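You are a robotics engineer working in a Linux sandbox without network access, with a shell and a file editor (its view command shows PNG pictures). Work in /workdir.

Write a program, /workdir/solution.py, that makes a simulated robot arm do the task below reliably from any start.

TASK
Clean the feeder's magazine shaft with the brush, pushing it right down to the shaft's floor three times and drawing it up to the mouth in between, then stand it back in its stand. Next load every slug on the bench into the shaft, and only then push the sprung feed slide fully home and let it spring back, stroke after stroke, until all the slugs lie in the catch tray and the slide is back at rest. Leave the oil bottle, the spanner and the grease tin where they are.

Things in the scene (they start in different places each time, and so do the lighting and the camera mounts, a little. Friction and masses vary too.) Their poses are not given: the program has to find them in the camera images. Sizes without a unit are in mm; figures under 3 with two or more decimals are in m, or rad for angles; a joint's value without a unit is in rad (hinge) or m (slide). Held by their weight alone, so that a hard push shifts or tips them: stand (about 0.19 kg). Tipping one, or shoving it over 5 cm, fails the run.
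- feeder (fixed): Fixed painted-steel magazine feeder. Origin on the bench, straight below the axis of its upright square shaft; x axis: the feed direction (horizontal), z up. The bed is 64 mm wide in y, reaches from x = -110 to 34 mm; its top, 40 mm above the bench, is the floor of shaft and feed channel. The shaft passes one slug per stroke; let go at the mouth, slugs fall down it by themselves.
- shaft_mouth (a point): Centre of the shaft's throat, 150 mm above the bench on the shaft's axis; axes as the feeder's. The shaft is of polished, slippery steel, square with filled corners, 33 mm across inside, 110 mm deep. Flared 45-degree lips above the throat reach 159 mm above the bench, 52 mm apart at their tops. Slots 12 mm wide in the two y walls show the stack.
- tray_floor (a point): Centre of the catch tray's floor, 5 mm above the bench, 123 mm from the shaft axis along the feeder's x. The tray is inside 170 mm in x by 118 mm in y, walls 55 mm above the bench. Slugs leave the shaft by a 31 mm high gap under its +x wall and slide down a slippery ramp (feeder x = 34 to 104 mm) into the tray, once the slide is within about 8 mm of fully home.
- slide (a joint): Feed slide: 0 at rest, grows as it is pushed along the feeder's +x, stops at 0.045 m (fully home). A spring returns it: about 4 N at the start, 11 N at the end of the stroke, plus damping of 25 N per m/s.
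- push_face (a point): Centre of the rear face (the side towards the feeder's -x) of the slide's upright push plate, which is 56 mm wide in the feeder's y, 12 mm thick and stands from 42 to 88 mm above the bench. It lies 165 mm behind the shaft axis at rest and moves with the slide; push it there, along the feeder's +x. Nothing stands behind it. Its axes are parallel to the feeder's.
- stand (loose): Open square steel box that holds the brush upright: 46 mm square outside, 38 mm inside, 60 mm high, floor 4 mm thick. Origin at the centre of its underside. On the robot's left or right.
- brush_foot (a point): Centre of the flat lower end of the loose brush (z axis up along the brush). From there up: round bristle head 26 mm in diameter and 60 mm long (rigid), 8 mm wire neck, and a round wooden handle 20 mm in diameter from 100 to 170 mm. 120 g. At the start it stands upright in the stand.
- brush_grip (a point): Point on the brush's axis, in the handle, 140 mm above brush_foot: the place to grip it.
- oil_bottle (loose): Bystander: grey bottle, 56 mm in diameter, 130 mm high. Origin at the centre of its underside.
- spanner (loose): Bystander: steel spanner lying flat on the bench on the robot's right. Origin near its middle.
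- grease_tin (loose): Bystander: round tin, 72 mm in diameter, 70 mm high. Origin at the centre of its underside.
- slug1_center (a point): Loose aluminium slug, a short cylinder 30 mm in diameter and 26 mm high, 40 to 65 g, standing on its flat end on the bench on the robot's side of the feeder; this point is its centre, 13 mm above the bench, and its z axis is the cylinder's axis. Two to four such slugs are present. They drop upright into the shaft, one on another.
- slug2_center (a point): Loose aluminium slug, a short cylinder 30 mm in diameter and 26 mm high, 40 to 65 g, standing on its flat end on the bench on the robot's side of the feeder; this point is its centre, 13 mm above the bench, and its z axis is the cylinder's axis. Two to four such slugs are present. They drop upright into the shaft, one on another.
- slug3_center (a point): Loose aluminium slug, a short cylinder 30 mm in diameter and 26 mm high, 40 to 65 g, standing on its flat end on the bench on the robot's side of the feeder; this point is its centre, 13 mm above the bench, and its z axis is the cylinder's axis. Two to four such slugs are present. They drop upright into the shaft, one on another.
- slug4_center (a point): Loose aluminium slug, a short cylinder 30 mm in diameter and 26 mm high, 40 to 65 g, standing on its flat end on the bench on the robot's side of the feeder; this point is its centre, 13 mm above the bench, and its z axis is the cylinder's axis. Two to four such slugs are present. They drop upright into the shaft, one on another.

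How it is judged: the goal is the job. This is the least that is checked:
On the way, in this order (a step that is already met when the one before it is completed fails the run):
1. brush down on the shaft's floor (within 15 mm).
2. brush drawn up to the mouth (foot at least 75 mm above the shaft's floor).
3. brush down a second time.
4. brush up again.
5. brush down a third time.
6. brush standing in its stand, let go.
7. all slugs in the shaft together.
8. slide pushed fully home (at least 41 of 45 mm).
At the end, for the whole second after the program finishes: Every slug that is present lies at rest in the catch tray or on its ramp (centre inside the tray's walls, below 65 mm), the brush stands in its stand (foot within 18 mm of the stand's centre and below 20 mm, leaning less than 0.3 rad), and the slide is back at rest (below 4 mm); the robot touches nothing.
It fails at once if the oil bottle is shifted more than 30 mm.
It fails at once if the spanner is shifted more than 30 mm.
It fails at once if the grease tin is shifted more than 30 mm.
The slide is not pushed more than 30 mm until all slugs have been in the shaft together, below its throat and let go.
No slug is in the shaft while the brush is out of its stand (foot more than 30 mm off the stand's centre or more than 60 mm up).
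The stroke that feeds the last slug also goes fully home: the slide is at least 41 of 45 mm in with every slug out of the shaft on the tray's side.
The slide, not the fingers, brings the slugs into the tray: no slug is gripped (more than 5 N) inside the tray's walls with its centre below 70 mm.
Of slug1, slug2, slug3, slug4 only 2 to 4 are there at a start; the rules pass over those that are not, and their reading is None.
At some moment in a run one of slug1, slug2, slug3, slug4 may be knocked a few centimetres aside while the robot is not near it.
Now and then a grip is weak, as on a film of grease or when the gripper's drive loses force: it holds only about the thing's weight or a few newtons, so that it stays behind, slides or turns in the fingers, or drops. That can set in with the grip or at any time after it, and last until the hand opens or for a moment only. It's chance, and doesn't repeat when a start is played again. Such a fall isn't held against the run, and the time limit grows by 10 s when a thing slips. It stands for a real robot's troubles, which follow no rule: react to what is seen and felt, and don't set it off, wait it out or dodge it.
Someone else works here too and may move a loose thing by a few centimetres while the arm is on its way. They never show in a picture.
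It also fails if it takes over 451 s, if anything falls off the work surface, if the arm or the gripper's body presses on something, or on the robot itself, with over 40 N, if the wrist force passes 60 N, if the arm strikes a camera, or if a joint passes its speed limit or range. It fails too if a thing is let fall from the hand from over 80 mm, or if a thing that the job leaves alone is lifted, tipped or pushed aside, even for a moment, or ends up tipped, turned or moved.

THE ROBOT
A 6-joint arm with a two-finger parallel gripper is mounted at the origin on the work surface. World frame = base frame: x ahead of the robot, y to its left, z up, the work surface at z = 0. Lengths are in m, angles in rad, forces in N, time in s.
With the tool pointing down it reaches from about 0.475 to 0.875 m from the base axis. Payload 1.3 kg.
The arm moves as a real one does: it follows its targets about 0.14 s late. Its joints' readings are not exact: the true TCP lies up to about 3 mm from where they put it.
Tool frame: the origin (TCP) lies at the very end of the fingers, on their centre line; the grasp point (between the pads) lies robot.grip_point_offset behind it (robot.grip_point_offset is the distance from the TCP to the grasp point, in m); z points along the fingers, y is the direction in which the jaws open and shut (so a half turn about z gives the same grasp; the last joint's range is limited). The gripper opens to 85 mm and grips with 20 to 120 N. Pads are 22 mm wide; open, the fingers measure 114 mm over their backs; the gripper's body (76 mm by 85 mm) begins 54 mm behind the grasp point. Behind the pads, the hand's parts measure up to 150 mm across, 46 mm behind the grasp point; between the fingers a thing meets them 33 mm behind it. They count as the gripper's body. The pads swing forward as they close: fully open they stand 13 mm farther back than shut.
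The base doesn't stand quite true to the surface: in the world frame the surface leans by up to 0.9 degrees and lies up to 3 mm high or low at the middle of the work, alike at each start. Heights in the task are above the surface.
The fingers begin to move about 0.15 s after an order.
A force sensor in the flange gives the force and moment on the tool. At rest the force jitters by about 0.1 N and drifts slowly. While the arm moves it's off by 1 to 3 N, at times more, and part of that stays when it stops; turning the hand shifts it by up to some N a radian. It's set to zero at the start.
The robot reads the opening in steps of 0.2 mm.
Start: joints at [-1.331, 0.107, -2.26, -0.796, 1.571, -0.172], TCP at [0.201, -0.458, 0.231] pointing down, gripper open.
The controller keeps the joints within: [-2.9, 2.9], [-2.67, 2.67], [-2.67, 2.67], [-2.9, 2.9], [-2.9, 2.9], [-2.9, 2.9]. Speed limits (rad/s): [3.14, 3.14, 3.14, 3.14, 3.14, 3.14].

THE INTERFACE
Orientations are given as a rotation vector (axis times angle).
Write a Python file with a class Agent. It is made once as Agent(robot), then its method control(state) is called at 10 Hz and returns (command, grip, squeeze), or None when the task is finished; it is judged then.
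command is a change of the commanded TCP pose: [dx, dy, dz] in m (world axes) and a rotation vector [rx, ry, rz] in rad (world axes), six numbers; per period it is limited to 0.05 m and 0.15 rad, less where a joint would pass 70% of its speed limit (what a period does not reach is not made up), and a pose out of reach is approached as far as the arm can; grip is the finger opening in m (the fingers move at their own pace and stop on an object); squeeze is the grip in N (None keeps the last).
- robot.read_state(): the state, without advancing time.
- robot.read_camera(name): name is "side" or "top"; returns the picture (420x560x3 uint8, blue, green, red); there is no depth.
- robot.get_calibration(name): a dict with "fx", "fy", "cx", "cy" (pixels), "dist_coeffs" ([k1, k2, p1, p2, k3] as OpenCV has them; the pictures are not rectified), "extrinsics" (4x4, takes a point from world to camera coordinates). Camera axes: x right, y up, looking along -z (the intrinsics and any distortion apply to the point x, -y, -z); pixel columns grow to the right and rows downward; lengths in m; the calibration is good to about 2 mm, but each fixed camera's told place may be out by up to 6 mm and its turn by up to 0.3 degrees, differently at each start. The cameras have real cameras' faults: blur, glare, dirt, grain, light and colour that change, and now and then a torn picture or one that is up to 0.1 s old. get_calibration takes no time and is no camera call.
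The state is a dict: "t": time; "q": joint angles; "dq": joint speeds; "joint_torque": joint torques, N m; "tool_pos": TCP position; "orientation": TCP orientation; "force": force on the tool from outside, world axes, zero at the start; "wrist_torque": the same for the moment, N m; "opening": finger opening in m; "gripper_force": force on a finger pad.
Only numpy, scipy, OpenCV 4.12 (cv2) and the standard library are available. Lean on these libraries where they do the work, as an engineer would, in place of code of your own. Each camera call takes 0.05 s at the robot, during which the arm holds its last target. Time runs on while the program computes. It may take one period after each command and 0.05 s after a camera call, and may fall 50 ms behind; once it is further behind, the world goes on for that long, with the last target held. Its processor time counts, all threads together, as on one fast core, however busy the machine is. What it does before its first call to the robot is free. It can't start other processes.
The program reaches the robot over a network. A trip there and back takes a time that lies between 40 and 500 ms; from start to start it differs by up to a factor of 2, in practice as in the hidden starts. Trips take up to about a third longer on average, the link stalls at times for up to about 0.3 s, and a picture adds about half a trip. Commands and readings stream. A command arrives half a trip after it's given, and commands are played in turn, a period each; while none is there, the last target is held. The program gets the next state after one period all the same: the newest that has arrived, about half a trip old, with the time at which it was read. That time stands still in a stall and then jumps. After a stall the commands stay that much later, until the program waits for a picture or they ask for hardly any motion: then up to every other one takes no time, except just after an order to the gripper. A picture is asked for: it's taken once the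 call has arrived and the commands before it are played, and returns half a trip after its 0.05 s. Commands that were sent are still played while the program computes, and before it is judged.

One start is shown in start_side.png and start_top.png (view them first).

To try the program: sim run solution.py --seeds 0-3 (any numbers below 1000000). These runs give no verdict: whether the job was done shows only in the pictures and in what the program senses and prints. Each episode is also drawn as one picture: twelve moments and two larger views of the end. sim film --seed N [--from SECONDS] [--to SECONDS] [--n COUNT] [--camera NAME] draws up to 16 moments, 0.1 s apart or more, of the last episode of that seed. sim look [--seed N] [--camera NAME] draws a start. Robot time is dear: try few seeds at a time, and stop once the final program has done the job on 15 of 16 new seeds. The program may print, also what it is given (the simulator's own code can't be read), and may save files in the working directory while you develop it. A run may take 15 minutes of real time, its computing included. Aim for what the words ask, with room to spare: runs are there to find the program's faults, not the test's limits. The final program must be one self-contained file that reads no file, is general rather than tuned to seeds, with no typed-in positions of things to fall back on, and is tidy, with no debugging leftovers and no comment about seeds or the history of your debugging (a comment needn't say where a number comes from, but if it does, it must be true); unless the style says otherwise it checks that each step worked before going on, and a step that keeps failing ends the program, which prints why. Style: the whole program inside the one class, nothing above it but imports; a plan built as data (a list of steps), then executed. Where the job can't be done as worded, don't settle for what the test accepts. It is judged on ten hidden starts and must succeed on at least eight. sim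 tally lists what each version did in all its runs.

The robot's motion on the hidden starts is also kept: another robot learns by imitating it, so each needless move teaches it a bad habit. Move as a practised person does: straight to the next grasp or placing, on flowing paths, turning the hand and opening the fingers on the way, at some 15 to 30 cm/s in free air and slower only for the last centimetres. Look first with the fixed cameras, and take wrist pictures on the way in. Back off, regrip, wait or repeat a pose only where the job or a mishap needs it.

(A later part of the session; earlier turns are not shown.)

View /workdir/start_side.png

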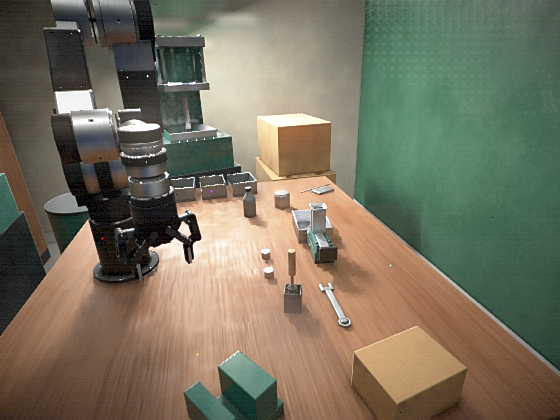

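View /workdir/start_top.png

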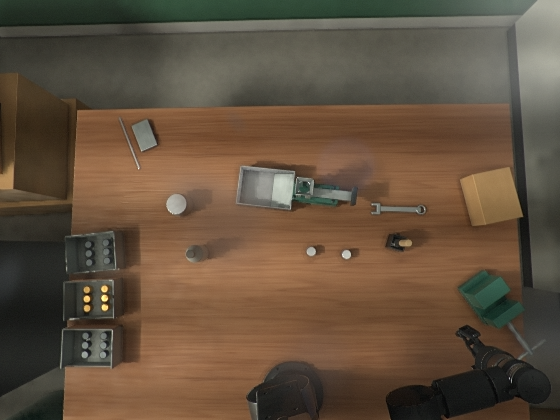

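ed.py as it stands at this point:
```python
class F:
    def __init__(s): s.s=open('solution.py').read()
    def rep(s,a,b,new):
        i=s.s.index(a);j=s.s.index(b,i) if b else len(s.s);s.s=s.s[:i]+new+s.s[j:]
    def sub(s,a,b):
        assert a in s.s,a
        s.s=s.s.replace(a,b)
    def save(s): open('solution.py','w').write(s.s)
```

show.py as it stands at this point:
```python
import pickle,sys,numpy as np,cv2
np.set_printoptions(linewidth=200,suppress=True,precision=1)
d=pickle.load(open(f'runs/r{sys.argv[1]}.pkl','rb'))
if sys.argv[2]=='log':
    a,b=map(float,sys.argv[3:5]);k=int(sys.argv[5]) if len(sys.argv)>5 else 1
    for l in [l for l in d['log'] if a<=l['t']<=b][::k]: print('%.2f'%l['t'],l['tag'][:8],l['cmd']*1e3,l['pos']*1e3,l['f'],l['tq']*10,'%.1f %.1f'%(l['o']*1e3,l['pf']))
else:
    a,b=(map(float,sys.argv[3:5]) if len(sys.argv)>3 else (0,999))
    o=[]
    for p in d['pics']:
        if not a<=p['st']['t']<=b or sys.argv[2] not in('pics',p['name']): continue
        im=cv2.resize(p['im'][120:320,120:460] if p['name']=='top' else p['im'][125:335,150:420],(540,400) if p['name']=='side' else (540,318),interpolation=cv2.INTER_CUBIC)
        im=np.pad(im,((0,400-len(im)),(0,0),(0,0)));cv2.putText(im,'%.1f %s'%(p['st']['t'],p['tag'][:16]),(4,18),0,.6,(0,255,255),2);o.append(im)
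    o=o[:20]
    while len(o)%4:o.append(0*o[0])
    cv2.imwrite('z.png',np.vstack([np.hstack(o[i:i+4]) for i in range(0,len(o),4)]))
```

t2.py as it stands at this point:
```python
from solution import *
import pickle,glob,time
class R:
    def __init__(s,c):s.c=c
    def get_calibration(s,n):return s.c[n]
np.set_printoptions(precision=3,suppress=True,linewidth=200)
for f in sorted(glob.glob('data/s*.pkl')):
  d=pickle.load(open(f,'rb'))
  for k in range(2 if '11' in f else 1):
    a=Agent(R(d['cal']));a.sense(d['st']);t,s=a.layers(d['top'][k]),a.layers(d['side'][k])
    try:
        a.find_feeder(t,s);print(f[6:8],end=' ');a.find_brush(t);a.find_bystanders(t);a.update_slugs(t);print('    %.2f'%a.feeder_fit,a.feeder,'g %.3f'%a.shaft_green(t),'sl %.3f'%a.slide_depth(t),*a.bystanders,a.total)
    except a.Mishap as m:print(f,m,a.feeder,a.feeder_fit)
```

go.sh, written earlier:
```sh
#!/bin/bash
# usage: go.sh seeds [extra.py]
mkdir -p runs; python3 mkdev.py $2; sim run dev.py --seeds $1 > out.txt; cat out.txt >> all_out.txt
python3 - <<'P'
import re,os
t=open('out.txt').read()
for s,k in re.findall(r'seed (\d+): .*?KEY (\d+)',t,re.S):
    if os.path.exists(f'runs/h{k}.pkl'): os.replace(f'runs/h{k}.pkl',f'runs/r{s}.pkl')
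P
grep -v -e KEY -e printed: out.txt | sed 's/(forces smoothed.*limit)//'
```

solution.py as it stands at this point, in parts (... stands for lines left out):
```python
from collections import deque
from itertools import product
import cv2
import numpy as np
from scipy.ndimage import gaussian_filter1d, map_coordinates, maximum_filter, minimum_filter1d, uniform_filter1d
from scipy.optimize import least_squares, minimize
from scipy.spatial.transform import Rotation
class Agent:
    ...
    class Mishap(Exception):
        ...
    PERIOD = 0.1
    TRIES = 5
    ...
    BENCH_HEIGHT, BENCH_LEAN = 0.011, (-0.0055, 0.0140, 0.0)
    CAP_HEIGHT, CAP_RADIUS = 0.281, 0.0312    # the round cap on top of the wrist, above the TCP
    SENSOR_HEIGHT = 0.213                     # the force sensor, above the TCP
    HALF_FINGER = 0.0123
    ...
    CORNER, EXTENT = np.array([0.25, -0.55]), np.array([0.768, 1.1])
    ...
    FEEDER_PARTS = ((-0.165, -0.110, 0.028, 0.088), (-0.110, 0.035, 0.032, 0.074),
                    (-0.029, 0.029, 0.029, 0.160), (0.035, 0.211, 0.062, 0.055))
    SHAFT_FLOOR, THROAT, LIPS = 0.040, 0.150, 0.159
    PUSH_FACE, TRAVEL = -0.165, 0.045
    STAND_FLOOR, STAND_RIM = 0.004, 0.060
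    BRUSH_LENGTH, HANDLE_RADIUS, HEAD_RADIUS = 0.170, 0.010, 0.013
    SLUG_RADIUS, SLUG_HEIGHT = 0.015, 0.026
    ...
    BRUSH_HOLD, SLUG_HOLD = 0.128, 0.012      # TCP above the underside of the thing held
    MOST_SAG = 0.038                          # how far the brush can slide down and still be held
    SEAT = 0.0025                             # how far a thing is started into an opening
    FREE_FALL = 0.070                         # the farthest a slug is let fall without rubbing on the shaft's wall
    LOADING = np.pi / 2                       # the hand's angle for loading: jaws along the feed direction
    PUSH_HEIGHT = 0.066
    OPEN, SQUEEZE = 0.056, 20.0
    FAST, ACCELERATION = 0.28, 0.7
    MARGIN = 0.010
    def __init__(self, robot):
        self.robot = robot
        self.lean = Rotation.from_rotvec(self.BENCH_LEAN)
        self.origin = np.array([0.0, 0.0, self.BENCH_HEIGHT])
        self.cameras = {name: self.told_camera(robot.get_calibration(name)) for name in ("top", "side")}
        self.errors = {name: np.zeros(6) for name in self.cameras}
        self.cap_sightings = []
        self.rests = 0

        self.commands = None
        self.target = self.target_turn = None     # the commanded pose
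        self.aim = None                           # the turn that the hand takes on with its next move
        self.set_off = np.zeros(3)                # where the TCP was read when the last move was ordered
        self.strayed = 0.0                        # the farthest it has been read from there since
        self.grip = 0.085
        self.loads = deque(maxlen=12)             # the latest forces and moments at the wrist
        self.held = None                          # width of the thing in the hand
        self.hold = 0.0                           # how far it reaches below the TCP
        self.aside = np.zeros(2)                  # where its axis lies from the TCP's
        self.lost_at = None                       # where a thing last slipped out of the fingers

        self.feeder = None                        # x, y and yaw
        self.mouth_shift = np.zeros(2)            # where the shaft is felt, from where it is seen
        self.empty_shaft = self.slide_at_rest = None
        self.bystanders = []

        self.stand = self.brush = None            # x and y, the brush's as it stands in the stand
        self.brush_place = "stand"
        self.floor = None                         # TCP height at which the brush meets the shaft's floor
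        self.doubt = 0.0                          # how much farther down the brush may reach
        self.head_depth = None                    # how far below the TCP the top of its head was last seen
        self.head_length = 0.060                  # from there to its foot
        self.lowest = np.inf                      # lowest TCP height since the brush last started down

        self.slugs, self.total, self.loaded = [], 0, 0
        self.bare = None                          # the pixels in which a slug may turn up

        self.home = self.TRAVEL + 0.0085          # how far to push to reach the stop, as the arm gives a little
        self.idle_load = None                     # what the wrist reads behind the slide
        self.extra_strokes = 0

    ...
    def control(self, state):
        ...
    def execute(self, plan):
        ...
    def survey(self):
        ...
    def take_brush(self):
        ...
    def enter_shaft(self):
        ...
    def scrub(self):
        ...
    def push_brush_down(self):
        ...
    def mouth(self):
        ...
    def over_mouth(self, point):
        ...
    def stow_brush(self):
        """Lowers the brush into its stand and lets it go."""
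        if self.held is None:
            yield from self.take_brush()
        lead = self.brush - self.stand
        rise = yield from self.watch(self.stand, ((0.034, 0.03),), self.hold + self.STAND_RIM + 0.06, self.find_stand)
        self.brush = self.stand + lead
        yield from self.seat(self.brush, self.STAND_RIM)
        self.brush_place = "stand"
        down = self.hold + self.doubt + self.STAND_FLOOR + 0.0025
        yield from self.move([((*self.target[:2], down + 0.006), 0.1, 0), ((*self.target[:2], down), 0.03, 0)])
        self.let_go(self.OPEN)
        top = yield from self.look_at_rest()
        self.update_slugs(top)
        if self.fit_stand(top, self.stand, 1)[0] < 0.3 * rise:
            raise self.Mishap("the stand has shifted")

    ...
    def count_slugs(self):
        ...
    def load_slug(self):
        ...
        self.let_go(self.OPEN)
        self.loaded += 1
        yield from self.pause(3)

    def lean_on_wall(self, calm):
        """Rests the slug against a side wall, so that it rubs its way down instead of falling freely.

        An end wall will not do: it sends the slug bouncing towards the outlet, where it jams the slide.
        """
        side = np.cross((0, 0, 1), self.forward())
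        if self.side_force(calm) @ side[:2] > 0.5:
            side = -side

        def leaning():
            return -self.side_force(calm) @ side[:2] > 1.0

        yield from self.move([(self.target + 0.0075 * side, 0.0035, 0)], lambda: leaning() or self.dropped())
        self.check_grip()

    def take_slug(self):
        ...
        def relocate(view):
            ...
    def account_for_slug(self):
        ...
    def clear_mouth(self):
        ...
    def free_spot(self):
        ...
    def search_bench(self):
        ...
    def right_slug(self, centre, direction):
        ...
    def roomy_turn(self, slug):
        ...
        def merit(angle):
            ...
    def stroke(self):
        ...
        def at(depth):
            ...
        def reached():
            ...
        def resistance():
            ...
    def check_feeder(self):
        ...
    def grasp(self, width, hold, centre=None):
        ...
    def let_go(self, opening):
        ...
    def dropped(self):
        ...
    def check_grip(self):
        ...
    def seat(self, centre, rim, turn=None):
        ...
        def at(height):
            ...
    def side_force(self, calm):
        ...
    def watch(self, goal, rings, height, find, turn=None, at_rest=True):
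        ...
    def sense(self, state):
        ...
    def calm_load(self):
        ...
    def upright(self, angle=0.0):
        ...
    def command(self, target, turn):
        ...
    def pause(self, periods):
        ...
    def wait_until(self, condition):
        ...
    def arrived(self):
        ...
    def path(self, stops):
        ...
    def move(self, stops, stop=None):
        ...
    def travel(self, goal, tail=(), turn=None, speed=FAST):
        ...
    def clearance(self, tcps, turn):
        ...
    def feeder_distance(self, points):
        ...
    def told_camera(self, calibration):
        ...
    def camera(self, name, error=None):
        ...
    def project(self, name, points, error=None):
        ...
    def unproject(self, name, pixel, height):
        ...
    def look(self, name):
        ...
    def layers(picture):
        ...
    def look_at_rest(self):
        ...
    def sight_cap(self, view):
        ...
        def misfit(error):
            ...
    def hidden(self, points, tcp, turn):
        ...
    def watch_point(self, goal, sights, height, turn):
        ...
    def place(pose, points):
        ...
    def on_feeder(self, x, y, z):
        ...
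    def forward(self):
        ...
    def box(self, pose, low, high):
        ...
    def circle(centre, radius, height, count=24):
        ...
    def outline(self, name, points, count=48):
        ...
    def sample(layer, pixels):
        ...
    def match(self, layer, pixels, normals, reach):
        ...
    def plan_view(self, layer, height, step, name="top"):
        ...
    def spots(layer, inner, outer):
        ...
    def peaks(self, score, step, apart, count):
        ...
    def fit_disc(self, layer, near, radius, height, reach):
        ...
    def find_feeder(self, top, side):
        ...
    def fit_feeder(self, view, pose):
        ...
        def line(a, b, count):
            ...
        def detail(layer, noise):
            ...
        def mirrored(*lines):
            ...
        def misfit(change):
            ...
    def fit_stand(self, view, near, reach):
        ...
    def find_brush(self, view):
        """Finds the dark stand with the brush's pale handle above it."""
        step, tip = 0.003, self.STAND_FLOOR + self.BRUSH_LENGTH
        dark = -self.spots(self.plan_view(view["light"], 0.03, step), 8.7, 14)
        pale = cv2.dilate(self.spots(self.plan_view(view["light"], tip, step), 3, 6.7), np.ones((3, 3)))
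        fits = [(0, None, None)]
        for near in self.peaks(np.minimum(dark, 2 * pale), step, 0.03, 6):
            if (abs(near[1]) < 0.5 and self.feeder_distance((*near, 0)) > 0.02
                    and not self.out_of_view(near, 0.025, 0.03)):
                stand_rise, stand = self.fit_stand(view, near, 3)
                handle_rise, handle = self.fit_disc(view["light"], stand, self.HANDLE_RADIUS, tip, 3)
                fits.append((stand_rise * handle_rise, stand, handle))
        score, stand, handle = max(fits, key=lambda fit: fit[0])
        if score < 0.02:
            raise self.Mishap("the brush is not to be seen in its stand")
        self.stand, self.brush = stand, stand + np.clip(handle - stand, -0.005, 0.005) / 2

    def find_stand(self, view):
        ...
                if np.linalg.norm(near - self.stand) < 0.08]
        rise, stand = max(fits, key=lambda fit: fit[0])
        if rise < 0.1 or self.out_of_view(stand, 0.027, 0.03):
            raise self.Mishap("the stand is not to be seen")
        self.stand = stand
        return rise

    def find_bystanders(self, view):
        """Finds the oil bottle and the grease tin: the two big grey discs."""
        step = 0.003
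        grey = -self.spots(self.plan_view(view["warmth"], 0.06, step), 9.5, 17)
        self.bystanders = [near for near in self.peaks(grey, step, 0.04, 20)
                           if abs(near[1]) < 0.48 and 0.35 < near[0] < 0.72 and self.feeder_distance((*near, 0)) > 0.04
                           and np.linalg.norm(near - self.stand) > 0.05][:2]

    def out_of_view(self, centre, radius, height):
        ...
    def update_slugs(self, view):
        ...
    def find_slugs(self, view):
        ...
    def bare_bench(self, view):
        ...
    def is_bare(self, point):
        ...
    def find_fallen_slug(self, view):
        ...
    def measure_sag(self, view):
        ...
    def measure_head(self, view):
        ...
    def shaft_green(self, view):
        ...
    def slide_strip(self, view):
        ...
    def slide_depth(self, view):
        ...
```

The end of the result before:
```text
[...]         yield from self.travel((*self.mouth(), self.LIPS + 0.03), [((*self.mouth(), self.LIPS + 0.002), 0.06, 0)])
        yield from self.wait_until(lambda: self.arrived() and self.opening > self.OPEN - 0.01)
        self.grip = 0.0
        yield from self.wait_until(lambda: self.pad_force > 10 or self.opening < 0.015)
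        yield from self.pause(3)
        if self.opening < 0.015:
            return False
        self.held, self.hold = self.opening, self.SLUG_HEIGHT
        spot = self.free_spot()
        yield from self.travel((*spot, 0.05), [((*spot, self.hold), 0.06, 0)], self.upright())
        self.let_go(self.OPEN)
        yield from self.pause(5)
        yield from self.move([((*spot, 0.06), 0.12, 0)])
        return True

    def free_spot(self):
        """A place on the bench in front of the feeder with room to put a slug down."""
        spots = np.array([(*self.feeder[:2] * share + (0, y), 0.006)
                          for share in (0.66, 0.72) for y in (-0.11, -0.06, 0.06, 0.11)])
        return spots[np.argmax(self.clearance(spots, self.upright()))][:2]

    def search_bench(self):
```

```bash
cd /workdir && python3 - <<'E'
from ed import F
f=F()
f.sub("An end wall will not do: it sends the slug bouncing towards the outlet, where it jams the slide.","Off an end wall it could bounce towards the outlet and jam the slide.")
f.save()
import re
s=open('solution.py').read()
for n in set(re.findall(r'\b[A-Z][A-Z_]{2,}\b',s))|set(re.findall(r'def (\w+)',s)):
    if len(re.findall(r'\b'+n+r'\b',s))<2: print('once',n)
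print(max(map(len,s.splitlines())),len(s.splitlines()))
E
sim run solution.py --seeds 300-305 | tee fin1.txt | sed 's/(forces smoothed.*limit)//'; sim tally | tail -2
```

```text
once INTER_LINEAR
once BORDER_REPLICATE
once LINE_AA
once TM_CCOEFF_NORMED
once TM_CCORR
once control
once __init__
120 1059
seed 300: ran (80.29 s, 1.07 s of it while the program computed)
  peaks : {'wrist_N': 18.79, 'joint_speed': 0.45}; upsets: ['slug1 was moved 15 mm at 3.6 s']
  printed:
    Done after 78.8 s: shaft brushed, 4 slugs fed into the tray.
seed 301: ran (85.17 s, 1.04 s of it while the program computed)
  peaks : {'wrist_N': 36.86, 'joint_speed': 0.48}; upsets: ['slug1 was moved 23 mm at 3.6 s']
  printed:
    8.8 s, take the brush: the fingers closed to 10 mm.
    12.7 s, take the brush: the fingers closed to 9 mm.
    16.8 s, take the brush: the fingers closed to 10 mm.
    Done after 83.7 s: shaft brushed, 3 slugs fed into the tray.
seed 302: ran (87.03 s, 0.93 s of it while the program computed)
  peaks : {'wrist_N': 22.9, 'joint_speed': 0.38}; upsets: ['slug1 was moved 35 mm at 4.7 s']
  printed:
    18.0 s, scrub the shaft: the brush gives way in the fingers.
    Done after 85.6 s: shaft brushed, 4 slugs fed into the tray.
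seed 303: ran (56.66 s, 0.87 s of it while the program computed)
  peaks : {'wrist_N': 19.38, 'joint_speed': 0.49}; upsets: ['slug3 knocked at 53.4 s']
  printed:
    Done after 55.2 s: shaft brushed, 2 slugs fed into the tray.
seed 304: ran (73.46 s, 0.97 s of it while the program computed)
  peaks : {'wrist_N': 28.85, 'joint_speed': 0.37}
  printed:
    36.9 s, load a slug: it has slipped out of the fingers.
    Done after 72.0 s: shaft brushed, 3 slugs fed into the tray.
seed 305: ran (58.5 s, 0.81 s of it while the program computed)
  peaks : {'wrist_N': 28.19, 'joint_speed': 0.46}; upsets: ['slug2 was moved 32 mm at 3.4 s', 'slug2 knocked at 17.6 s']
  printed:
    Done after 57.0 s: shaft brushed, 2 slugs fed into the tray.
seed 300 drawn, picture: /workdir/pics/film_101_300.png
seed 301 drawn, picture: /workdir/pics/film_101_301.png
seed 302 drawn, picture: /workdir/pics/film_101_302.png
seed 303 drawn, picture: /workdir/pics/film_101_303.png
seed 304 drawn, picture: /workdir/pics/film_101_304.png
seed 305 drawn, picture: /workdir/pics/film_101_305.png
6 run
version 31, dev.py: 2 runs, on seeds 22,101; peak wrist force 27 N, highest fall 62 mm, largest shift of a thing to be left alone 0 mm
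version 32, solution.py as it stands: 6 runs, on seeds 300-305; peak wrist force 37 N, highest fall 63 mm, largest shift of a thing to be left alone 0 mm
```

```bash
cd /workdir && sim film --seed 301 --from 5 --to 21 --n 16 --camera side; sim film --seed 302 --from 11 --to 23 --n 8 --camera side; cp pics/part_*_301.png p301.png; cat > x_b.py <<'E'
class Agent(Logged):
    def execute(s,plan): return super().execute(plan[:2])
    def find_brush(s,v):
        super().find_brush(v);print(s.time,'stand',s.stand.round(4),'brush',s.brush.round(4),s.errors['top'].round(4))
E
./go.sh 301 x_b.py; python3 show.py 301 log 3 10 2; python3 show.py 301 top
```

View /workdir/z.png

View /workdir/p301.png

```text
picture: /workdir/pics/part_3_301.png
picture: /workdir/pics/part_4_302.png
seed 301: ran (23.67 s, 0.62 s of it while the program computed)
  peaks : {'wrist_N': 4.05, 'joint_speed': 0.25}; upsets: ['slug1 was moved 23 mm at 3.6 s']
    1.2667 stand [0.4404 0.3284] brush [0.44   0.3297] [0. 0. 0. 0. 0. 0.]
    6.4917 stand [0.4389 0.2985] brush [0.4396 0.2988] [0. 0. 0. 0. 0. 0.]
    8.8 s, take the brush: the fingers closed to 10 mm.
    10.5083 stand [0.4409 0.3126] brush [0.4399 0.3101] [ 0.002  -0.      0.0007  0.      0.0008 -0.0001]
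    12.7 s, take the brush: the fingers closed to 9 mm.
    14.4417 stand [0.4416 0.2988] brush [0.4406 0.3013] [ 0.0025 -0.0001  0.0009  0.0001  0.0011 -0.0001]
    16.8 s, take the brush: the fingers closed to 10 mm.
    20.1667 stand [0.4403 0.332 ] brush [0.44   0.3342] [ 0.0032  0.      0.0012  0.0001  0.0013 -0.0002]
    Done after 22.2 s: shaft brushed, 0 slugs fed into the tray.
seed 301 drawn, picture: /workdir/pics/film_102_301.png
1 run
3.06 take the [ 373.7 -211.8  212.2] [ 268.9 -362.4  218.9] [-1.7 -1.   0.7] [ 0.2 -0.  -0.2] 70.0 0.0
3.26 take the [ 400.4 -163.9  211.4] [ 301.5 -318.3  218.4] [-0.1 -2.3 -0.3] [ 0.1  0.1 -0.1] 70.0 0.0
3.44 take the [ 422.2 -113.5  210.7] [ 331.3 -278.   217.8] [-0.2  0.3  1.5] [ 0.1 -0.1 -0.1] 70.0 0.0
3.65 take the [438.6 -61.2 209.9] [ 362.5 -234.3  217.9] [ 1.3 -2.   2.4] [-0.2 -0.1 -0.2] 70.0 0.0
3.85 take the [449.6  -7.4 209.1] [ 389.3 -187.9  216.1] [-0.8 -0.1 -0.2] [ 0.1 -0.3 -0.2] 70.0 0.0
4.05 take the [455.   47.2 208.3] [ 413.1 -138.7  215.3] [-2.3 -0.3  0.7] [ 0.1 -0.2 -0. ] 70.0 0.0
4.25 take the [455.1 102.1 207.5] [431.7 -87.4 214.5] [ 0.8 -0.2  0.6] [ 0.2 -0.2  0.1] 70.0 0.0
4.46 take the [450.7 156.8 206.7] [445.4 -32.1 213.7] [-0.1 -0.9  0.9] [ 0.2 -0.3 -0.2] 70.0 0.0
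4.65 take the [445.5 211.4 205.9] [453.   19.7 213.3] [ 0.1 -0.1  0.9] [ 0.2 -0.3 -0. ] 70.0 0.0
4.84 take the [440.3 266.  205.1] [455.4  72.  212.6] [-0.9  1.3  0.5] [ 0.2 -0.1  0.1] 70.0 0.0
5.05 take the [435.6 316.8 204.4] [452.8 128.6 211.7] [-0.6  0.5  0.2] [ 0.3 -0.2  0.1] 70.0 0.0
5.26 take the [433.  343.5 204. ] [447.5 185.3 210.8] [ 0.3 -0.4 -1.2] [ 0.3 -0.1  0. ] 70.0 0.0
5.45 take the [432.7 346.9 204. ] [442.5 237.5 209.9] [-0.4  0.2  1.1] [ 0.3 -0.  -0.1] 70.0 0.0
5.66 take the [432.7 346.9 204. ] [437.  292.8 208.8] [0.3 0.6 0.2] [ 0.6 -0.1 -0.1] 70.0 0.0
6.59 take the [435.4 331.1 202.3] [433.9 342.2 208.4] [-0.3  0.4 -0.2] [0.2 0.1 0.1] 70.0 0.0
6.78 take the [439.  304.  182.8] [433.8 342.4 208.4] [-0.3  0.1 -0.2] [0.3 0.1 0.1] 70.0 0.0
6.98 take the [439.6 298.8 155.9] [433.8 342.4 208.4] [-0.3  0.2 -0.4] [0.3 0.1 0. ] 70.0 0.0
7.19 take the [439.6 298.8 135.2] [435.  336.2 205.3] [-0.5  1.2  0.2] [ 0.4 -0.2  0.3] 70.0 0.0
7.38 take the [439.6 298.8 132. ] [437.8 315.4 192.1] [-0.2  0.8  0.9] [ 0.4 -0.1  0.4] 70.0 0.0
7.58 take the [439.6 298.8 132. ] [439.9 299.6 166.5] [-0.1  0.   0.5] [-0.3 -0.4  0.3] 70.0 0.0
8.51 take the [439.7 298.9 132.3] [439.8 299.1 132.5] [-0.1  0.7  0.2] [ 0.1 -0.1  0.3] 0.0 0.0
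8.70 take the [439.7 298.9 132.3] [439.6 299.2 132.1] [0.  0.7 0.3] [ 0.2 -0.1  0.2] 0.0 0.0
8.91 take the [441.1 303.  144. ] [439.6 299.2 132. ] [-0.1  0.8  0.3] [ 0.1 -0.1  0.2] 0.0 0.0
9.10 take the [445.  314.8 177.6] [439.6 299.2 132. ] [-0.1  1.   0.2] [ 0.1 -0.   0.3] 15.8 0.0
9.31 take the [447.7 323.  201.1] [439.4 299.1 131.9] [-0.2  0.8  0.1] [ 0.1 -0.1  0.2] 47.0 0.0
9.51 take the [448. 324. 204.] [438.5 300.6 136.4] [-0.6 -0.  -0.7] [-0.  -0.   0.1] 69.7 0.0
9.71 take the [448. 324. 204.] [442.6 310.6 164.4] [ 0.2  0.3 -1.1] [0.1 0.2 0.2] 70.0 0.0
```

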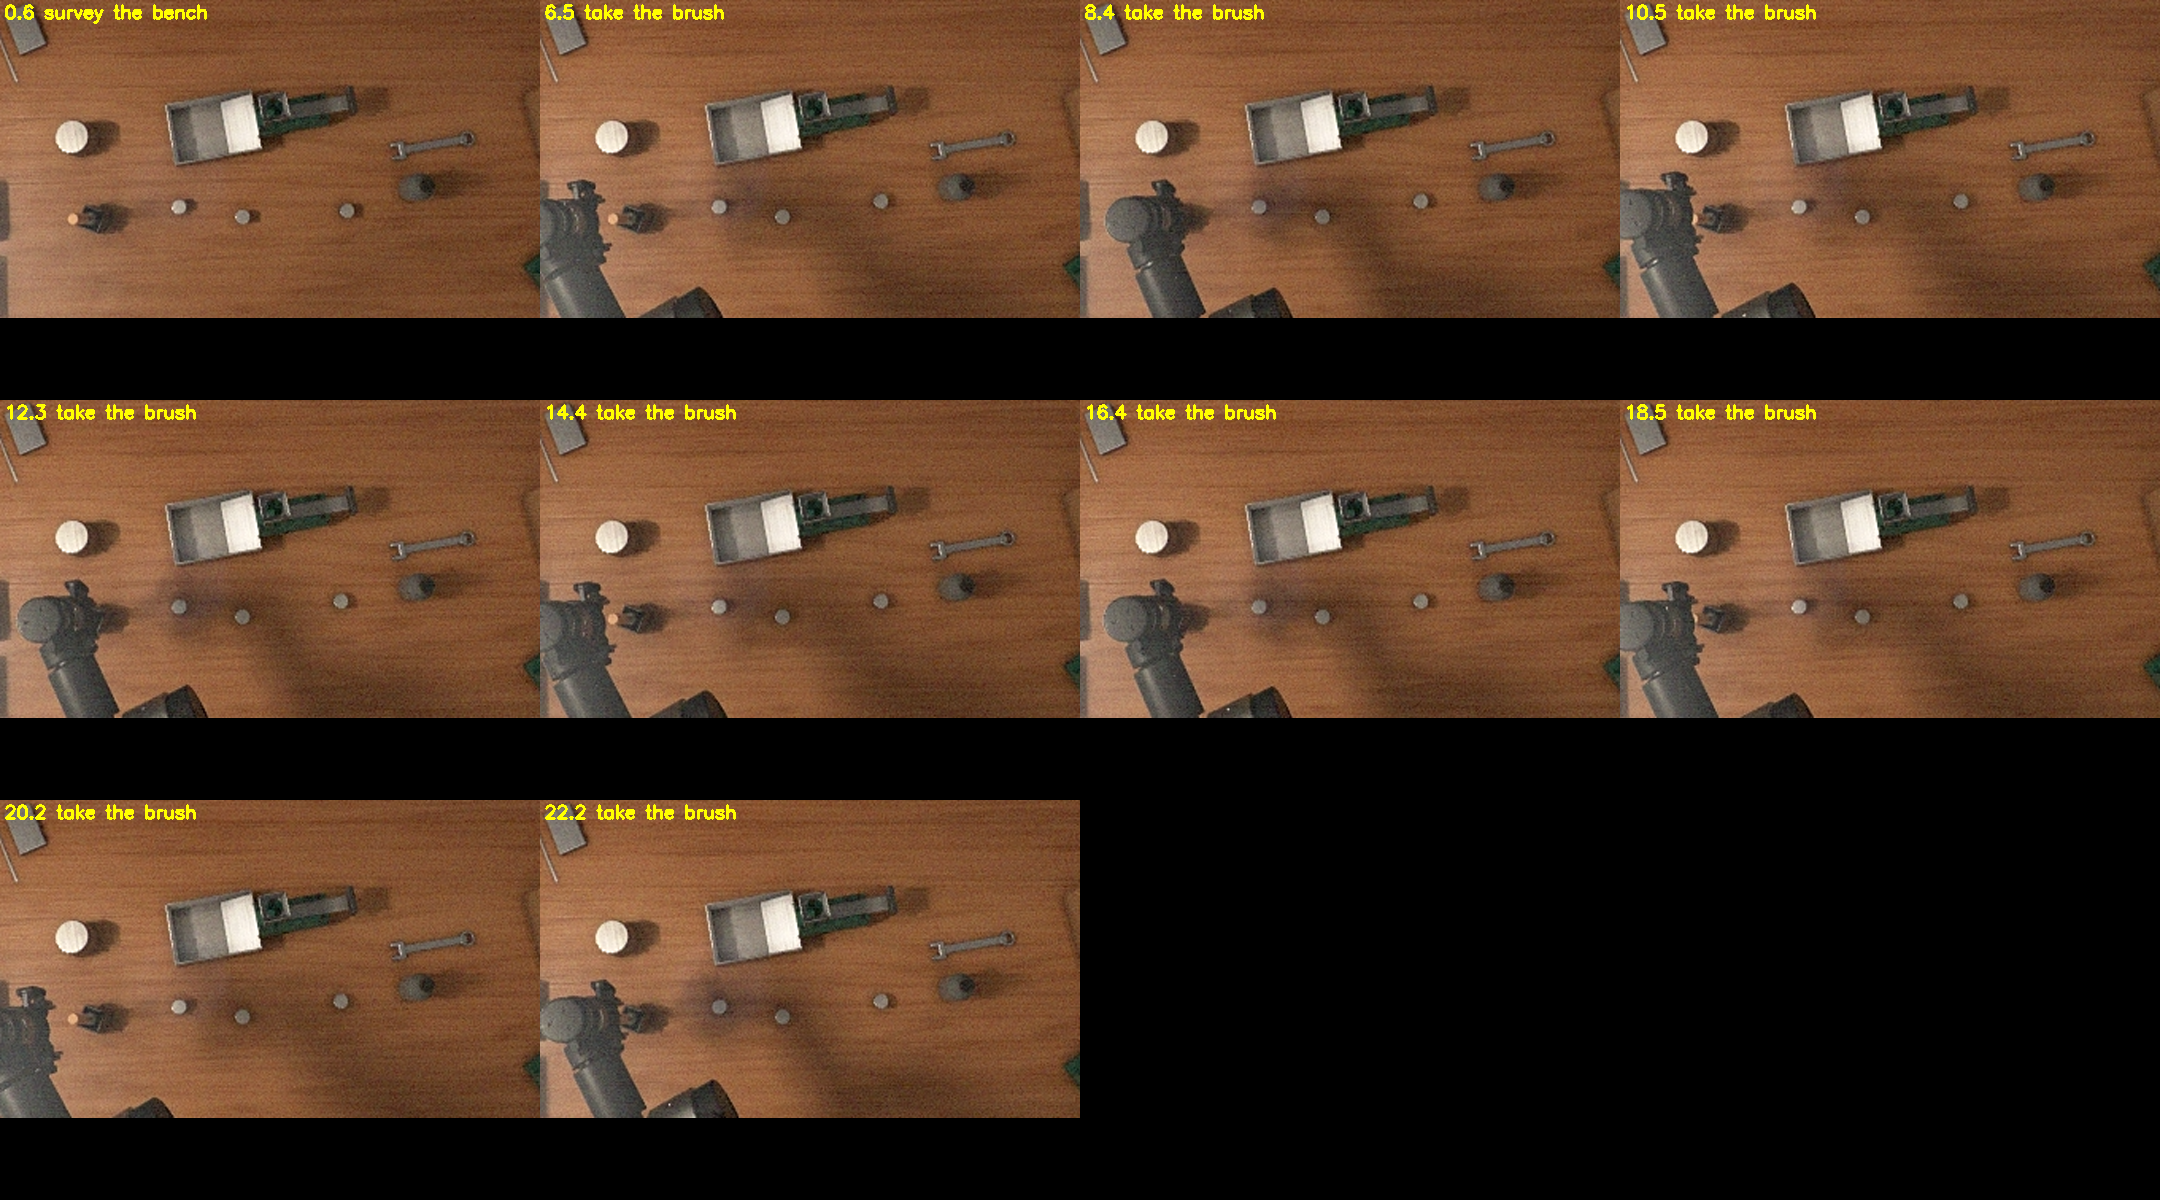

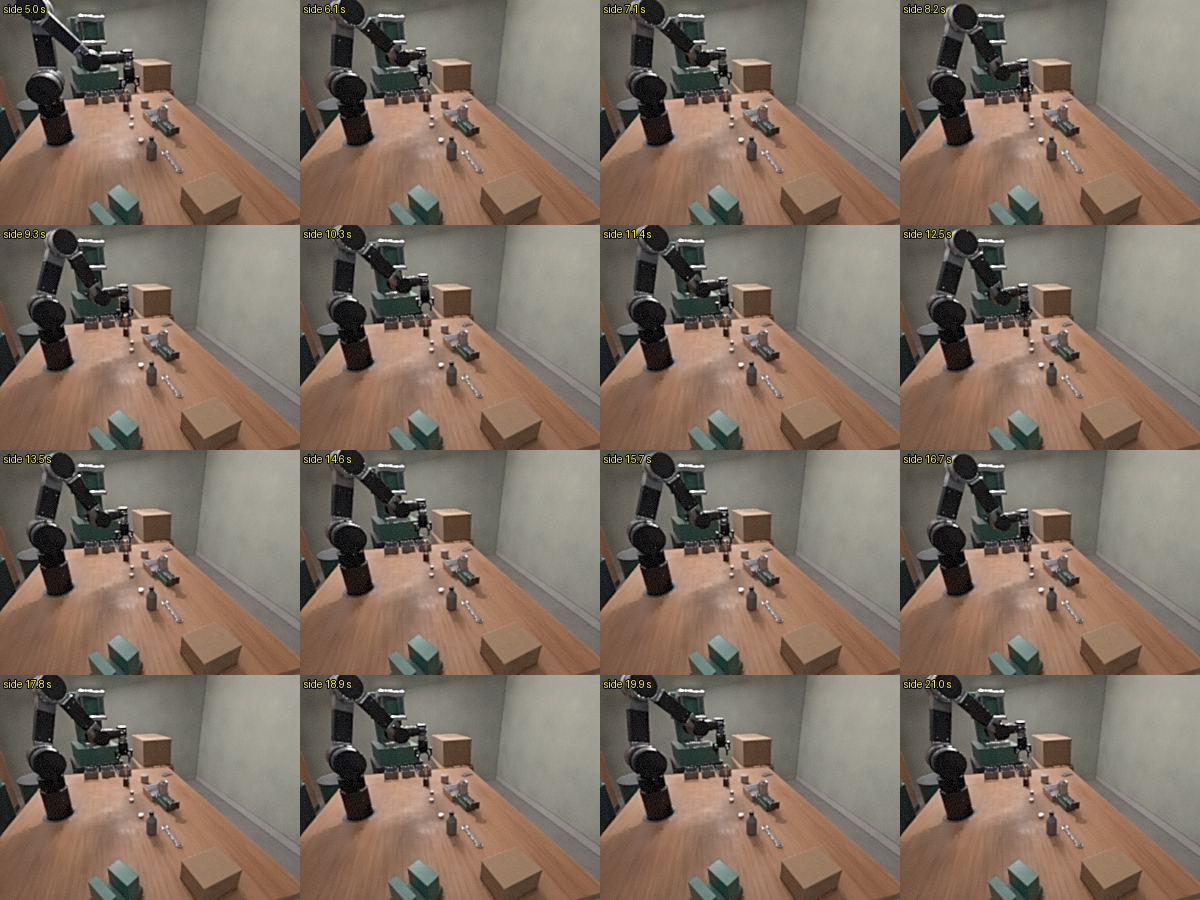

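```bash
cd /workdir && cat > t6.py <<'E'
import pickle,glob,sys,numpy as np
from solution import *
np.set_printoptions(precision=3,suppress=True,linewidth=200)
for f in ['runs/r301.pkl']+sorted(glob.glob('runs/r*.pkl')):
    d=pickle.load(open(f,'rb'))
    class R:
        def get_calibration(s,n):return d['cal'][n]
    a=Agent(R());P=[p for p in d['pics'] if p['name']=='top' and (p['tag'][:6]=='survey' or p['tag'][:6]=='take t')]
    if len(P)<2 or P[-1]['feeder'] is None:continue
    a.feeder=P[-1]['feeder'];out=[]
    for p in P:
        a.sense(p['st'])
        if a.position[2]<.19: continue
        a.errors=p['errors'];view=a.layers(p['im'])
        step, tip = 0.003, .174
        dark = -a.spots(a.plan_view(view["light"], 0.03, step), 8.7, 14)
        pale = cv2.dilate(a.spots(a.plan_view(view["light"], tip, step), 3, 6.7), np.ones((3, 3)))
        c=[]
        for k,near in enumerate([*a.peaks(np.minimum(dark, 2 * pale), step, 0.03, 6)]+([P[-1]['stand'] if '301' not in f else np.array([.4404,.3284])])):
            if np.linalg.norm(near-P[-1]['stand'])<.06:
                sr,st=a.fit_stand(view,near,3);hr,h=a.fit_disc(view['light'],st,.01,tip,3)
                c.append('%s%s %.2f*%.2f %s'%('K' if k==6 else '','H' if a.out_of_view(near,.025,.03) else '',sr,hr,((st-P[-1]['stand'])*1e3).round().astype(int)))
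        out.append(' ; '.join(c))
    print(f[6:-4],' || '.join(out) if '301' not in f else '\n'.join(out))
E
python3 t6.py
```

```text
301  0.24*0.36 [ 0 -4] ; K 0.24*0.36 [ 0 -4]
 0.16*0.19 [ -1 -34] ; K 0.23*0.32 [ 0 -5]
 0.17*0.20 [  1 -19] ; K 0.20*0.26 [ 1 -3]
 0.17*0.14 [  1 -33] ; K 0.23*0.35 [0 0]
H 0.20*0.20 [ 0 -1] ; K 0.20*0.20 [ 0 -1]
 0.24*0.31 [0 0] ; K 0.24*0.31 [0 0]
0  0.30*0.39 [ 7 -2] ; K 0.30*0.39 [ 7 -2] ||  0.29*0.35 [ 7 -2] ; K 0.30*0.35 [ 7 -2]
11  0.13*0.28 [-8 -3] ; K 0.13*0.28 [-8 -3] ||  0.12*0.18 [-8 -3] ; K 0.12*0.18 [-8 -3] ||  0.14*0.31 [-6 -3] ; K 0.15*0.31 [-6 -3] ||  0.11*0.17 [-8 -3] ; K 0.11*0.17 [-8 -3] ||  0.12*0.26 [-6 -2] ; K 0.12*0.26 [-6 -3] ||  0.12*0.32 [-6 -2] ; K 0.12*0.31 [-6 -2]
12  0.37*0.31 [ 0 -2] ; K 0.37*0.31 [ 0 -2] ||  0.35*0.30 [-2 -2] ; K 0.34*0.30 [-2 -2]
13  0.30*0.30 [0 0] ; K 0.30*0.30 [0 0] ||  0.29*0.28 [0 0] ; K 0.29*0.28 [0 0]
16  0.43*0.23 [-6 -7] ;  0.43*0.23 [-6 -6] ;  0.43*0.23 [-6 -6] ;  0.43*0.23 [-6 -6] ;  0.43*0.23 [-6 -6] ;  0.43*0.23 [-6 -6] ; K 0.43*0.23 [-6 -6] ||  0.41*0.21 [-6 -6] ; K 0.42*0.21 [-7 -6]
19  0.49*0.39 [5 4] ; K 0.49*0.39 [5 4] ||  0.45*0.30 [5 4] ; K 0.45*0.30 [5 3]
200  0.37*0.35 [-4 -7] ; K 0.37*0.35 [-5 -7] ||  0.36*0.24 [-5 -7] ; K 0.36*0.24 [-6 -7]
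201  0.47*0.45 [-2  2] ; K 0.47*0.45 [-1  2] ||  0.47*0.36 [-2  2] ; K 0.46*0.36 [-1  3]
202  0.42*0.37 [ 3 -5] ; K 0.42*0.37 [ 3 -5] ||  0.42*0.36 [ 2 -7] ; K 0.42*0.36 [ 2 -7]
203  0.35*0.29 [-3  5] ; K 0.35*0.29 [-3  5] ||  0.28*0.29 [-2  5] ; K 0.36*0.07 [ -3 -11]
301  0.24*0.36 [ 0 -4] ; K 0.24*0.36 [ 0 -4]
 0.16*0.19 [ -1 -34] ; K 0.23*0.32 [ 0 -5]
 0.17*0.20 [  1 -19] ; K 0.20*0.26 [ 1 -3]
 0.17*0.14 [  1 -33] ; K 0.23*0.35 [0 0]
H 0.20*0.20 [ 0 -1] ; K 0.20*0.20 [ 0 -1]
 0.24*0.31 [0 0] ; K 0.24*0.31 [0 0]
5  0.27*0.34 [-3  0] ; K 0.27*0.34 [-4  0] ||  0.25*0.27 [-4  1] ; K 0.24*0.27 [-4  1]
6  0.46*0.46 [-3 -2] ; K 0.45*0.46 [-3 -2] ||  0.37*0.36 [-3 -2] ; K 0.36*0.36 [-3 -2]
7  0.51*0.39 [ 0 -6] ; K 0.51*0.39 [ 0 -6] ||  0.49*0.38 [ 0 -6] ; K 0.49*0.38 [ 0 -6]
8  0.46*0.51 [-4 -7] ; K 0.45*0.51 [-3 -9] ||  0.45*0.43 [-4 -7] ; K 0.44*0.43 [-4 -7]
9  0.43*0.33 [4 2] ; K 0.43*0.33 [4 2] ||  0.42*0.31 [4 2] ; K 0.42*0.31 [4 2]
```

```bash
cd /workdir && cat > e.py <<'E'
from ed import F
f=F()
f.rep('''        fits = [(0, None, None)]''',"    def find_bystanders",'''        places = [near for near in self.peaks(np.minimum(dark, 2 * pale), step, 0.012, 8)
                  if abs(near[1]) < 0.5 and self.feeder_distance((*near, 0)) > 0.02
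                  and not self.out_of_view(near, 0.025, 0.03)]
        fits = [(0, None, None)]
        for near in places if self.stand is None else [self.stand, *places]:
            stand_rise, stand = self.fit_stand(view, near, 3)
            handle_rise, handle = self.fit_disc(view["light"], stand, self.HANDLE_RADIUS, tip, 3)
            fits.append((stand_rise * handle_rise, stand, handle))
        score, stand, handle = max(fits, key=lambda fit: fit[0])
        if score < max(0.02, 0.45 * self.brush_score):
            raise self.Mishap("the brush is not to be seen in its stand")
        self.brush_score = score
        self.stand, self.brush = stand, stand + np.clip(handle - stand, -0.005, 0.005) / 2

    def find_stand(self, view):
        """Finds the empty stand where it was, or nearby if it fits clearly better there than a shadow would."""
        step = 0.003
        dark = -self.spots(self.plan_view(view["light"], 0.03, step), 8.7, 14)
        rise, stand = self.fit_stand(view, self.stand, 3)
        fits = [self.fit_stand(view, near, 3) for near in self.peaks(dark, step, 0.03, 12)
                if np.linalg.norm(near - self.stand) < 0.08]
        rise, stand = max([fit for fit in fits if fit[0] > 1.1 * rise], key=lambda fit: fit[0], default=(rise, stand))
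        if rise < 0.1 or self.out_of_view(stand, 0.027, 0.03):
            raise self.Mishap("the stand is not to be seen")
        self.stand = stand
        return rise

''')
f.sub('''        self.brush_place = "stand"
        self.floor = None ''','''        self.brush_score = 0.0                    # how well the two last matched a picture
        self.brush_place = "stand"
        self.floor = None ''')
f.save()
E
python3 e.py; cat > t7.py <<'E'
import pickle,glob,sys,numpy as np,time
from solution import *
np.set_printoptions(precision=1,suppress=True,linewidth=200)
for f in sorted(glob.glob('runs/r*.pkl')):
    d=pickle.load(open(f,'rb'))
    class R:
        def get_calibration(s,n):return d['cal'][n]
    a=Agent(R());P=[p for p in d['pics'] if p['name']=='top' and p['tag'][:6] in('survey','take t','stand ')]
    if len(P)<2 or P[-1]['feeder'] is None:continue
    a.feeder=P[-1]['feeder'];out=[];first=None
    for p in P:
        a.sense(p['st'])
        if a.position[2]<.19: continue
        a.errors=p['errors'];view=a.layers(p['im']);t=time.time()
        try:
            if p['tag'][:2]=='st':
                a.hold=.128;a.stand=p['stand'];r=a.find_stand(view);out.append('S%.2f%s'%(r,(a.stand-p['stand'])*1e3))
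            else:
                a.find_brush(view);first=a.stand if first is None else first;out.append('%.3f%s'%(a.brush_score,(a.stand-first)*1e3))
        except a.Mishap as m: out.append('FAIL')
    print(f[6:-4],*out,'%.2f'%(time.time()-t))
E
python3 t7.py; python3 t2.py 2>&1 | tail -26 | cut -c1-150
```

View /workdir/pics/part_4_302.png

```text
0 0.117[0. 0.] 0.104[-0.3  0.3] S0.39[0.  0.3] 0.02
11 0.038[0. 0.] 0.021[-0.  -0.2] 0.045[2.2 0.3] FAIL 0.032[2.5 0.8] 0.039[2.2 1.3] S0.13[-1.6  0. ] S0.14[-1.6  0. ] S0.13[-1.6  0. ] FAIL FAIL FAIL S0.14[-1.9  3.6] S0.15[-1.9  3.9] S0.13[-1.9  3.6] 0.02
12 0.115[0. 0.] 0.105[-1.9  0.5] S0.42[ 0.6 -1.9] 0.03
13 0.089[0. 0.] 0.082[-0.3 -0. ] S0.36[ 1.9 -1.6] 0.02
16 0.101[0. 0.] 0.089[-0.3  0.6] S0.48[-0.6 -1.1] 0.02
19 0.192[0. 0.] 0.135[0. 0.] S0.48[-0.3  0.8] 0.03
200 0.128[0. 0.] 0.086[-0.3 -0.1] S0.43[-0.8  0.6] 0.02
201 0.214[0. 0.] 0.170[0. 0.] S0.52[1.4 1.6] 0.02
202 0.159[0. 0.] 0.153[-0.8 -1.9] S0.53[ 0. -0.] 0.02
203 0.100[0. 0.] 0.083[-0.  -0.3] S0.37[-0.3 -0.2] 0.02
301 0.086[0. 0.] 0.073[ 0.2 -1.6] 0.050[0.5 0.9] 0.080[0.2 3. ] 0.040[-0.3  2.2] 0.075[-0.3  3.3] 0.05
5 0.092[0. 0.] 0.066[-0.8  1.6] S0.34[-1.8  3.9] 0.02
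6 0.208[0. 0.] 0.133[-0.5  0.2] S0.52[-0.   0.3] 0.02
7 0.199[0. 0.] 0.184[-0.3 -0.3] S0.52[-1.  -2.2] 0.02
8 0.234[0. 0.] 0.190[0.6 0. ] S0.52[-0.   0.6] 0.02
9 0.141[0. 0.] 0.130[0.2 0.2] S0.45[-1.4  0.3] 0.02
00 Traceback (most recent call last):
  File "/workdir/t2.py", line 12, in <module>
    a.find_feeder(t,s);print(f[6:8],end=' ');a.find_brush(t);a.find_bystanders(t);a.update_slugs(t);print('    %.2f'%a.feeder_fit,a.feeder,'g %.3f'%a.
                                                                                                                     ^^^^^^^^^^^^
AttributeError: 'Agent' object has no attribute 'feeder_fit'
```

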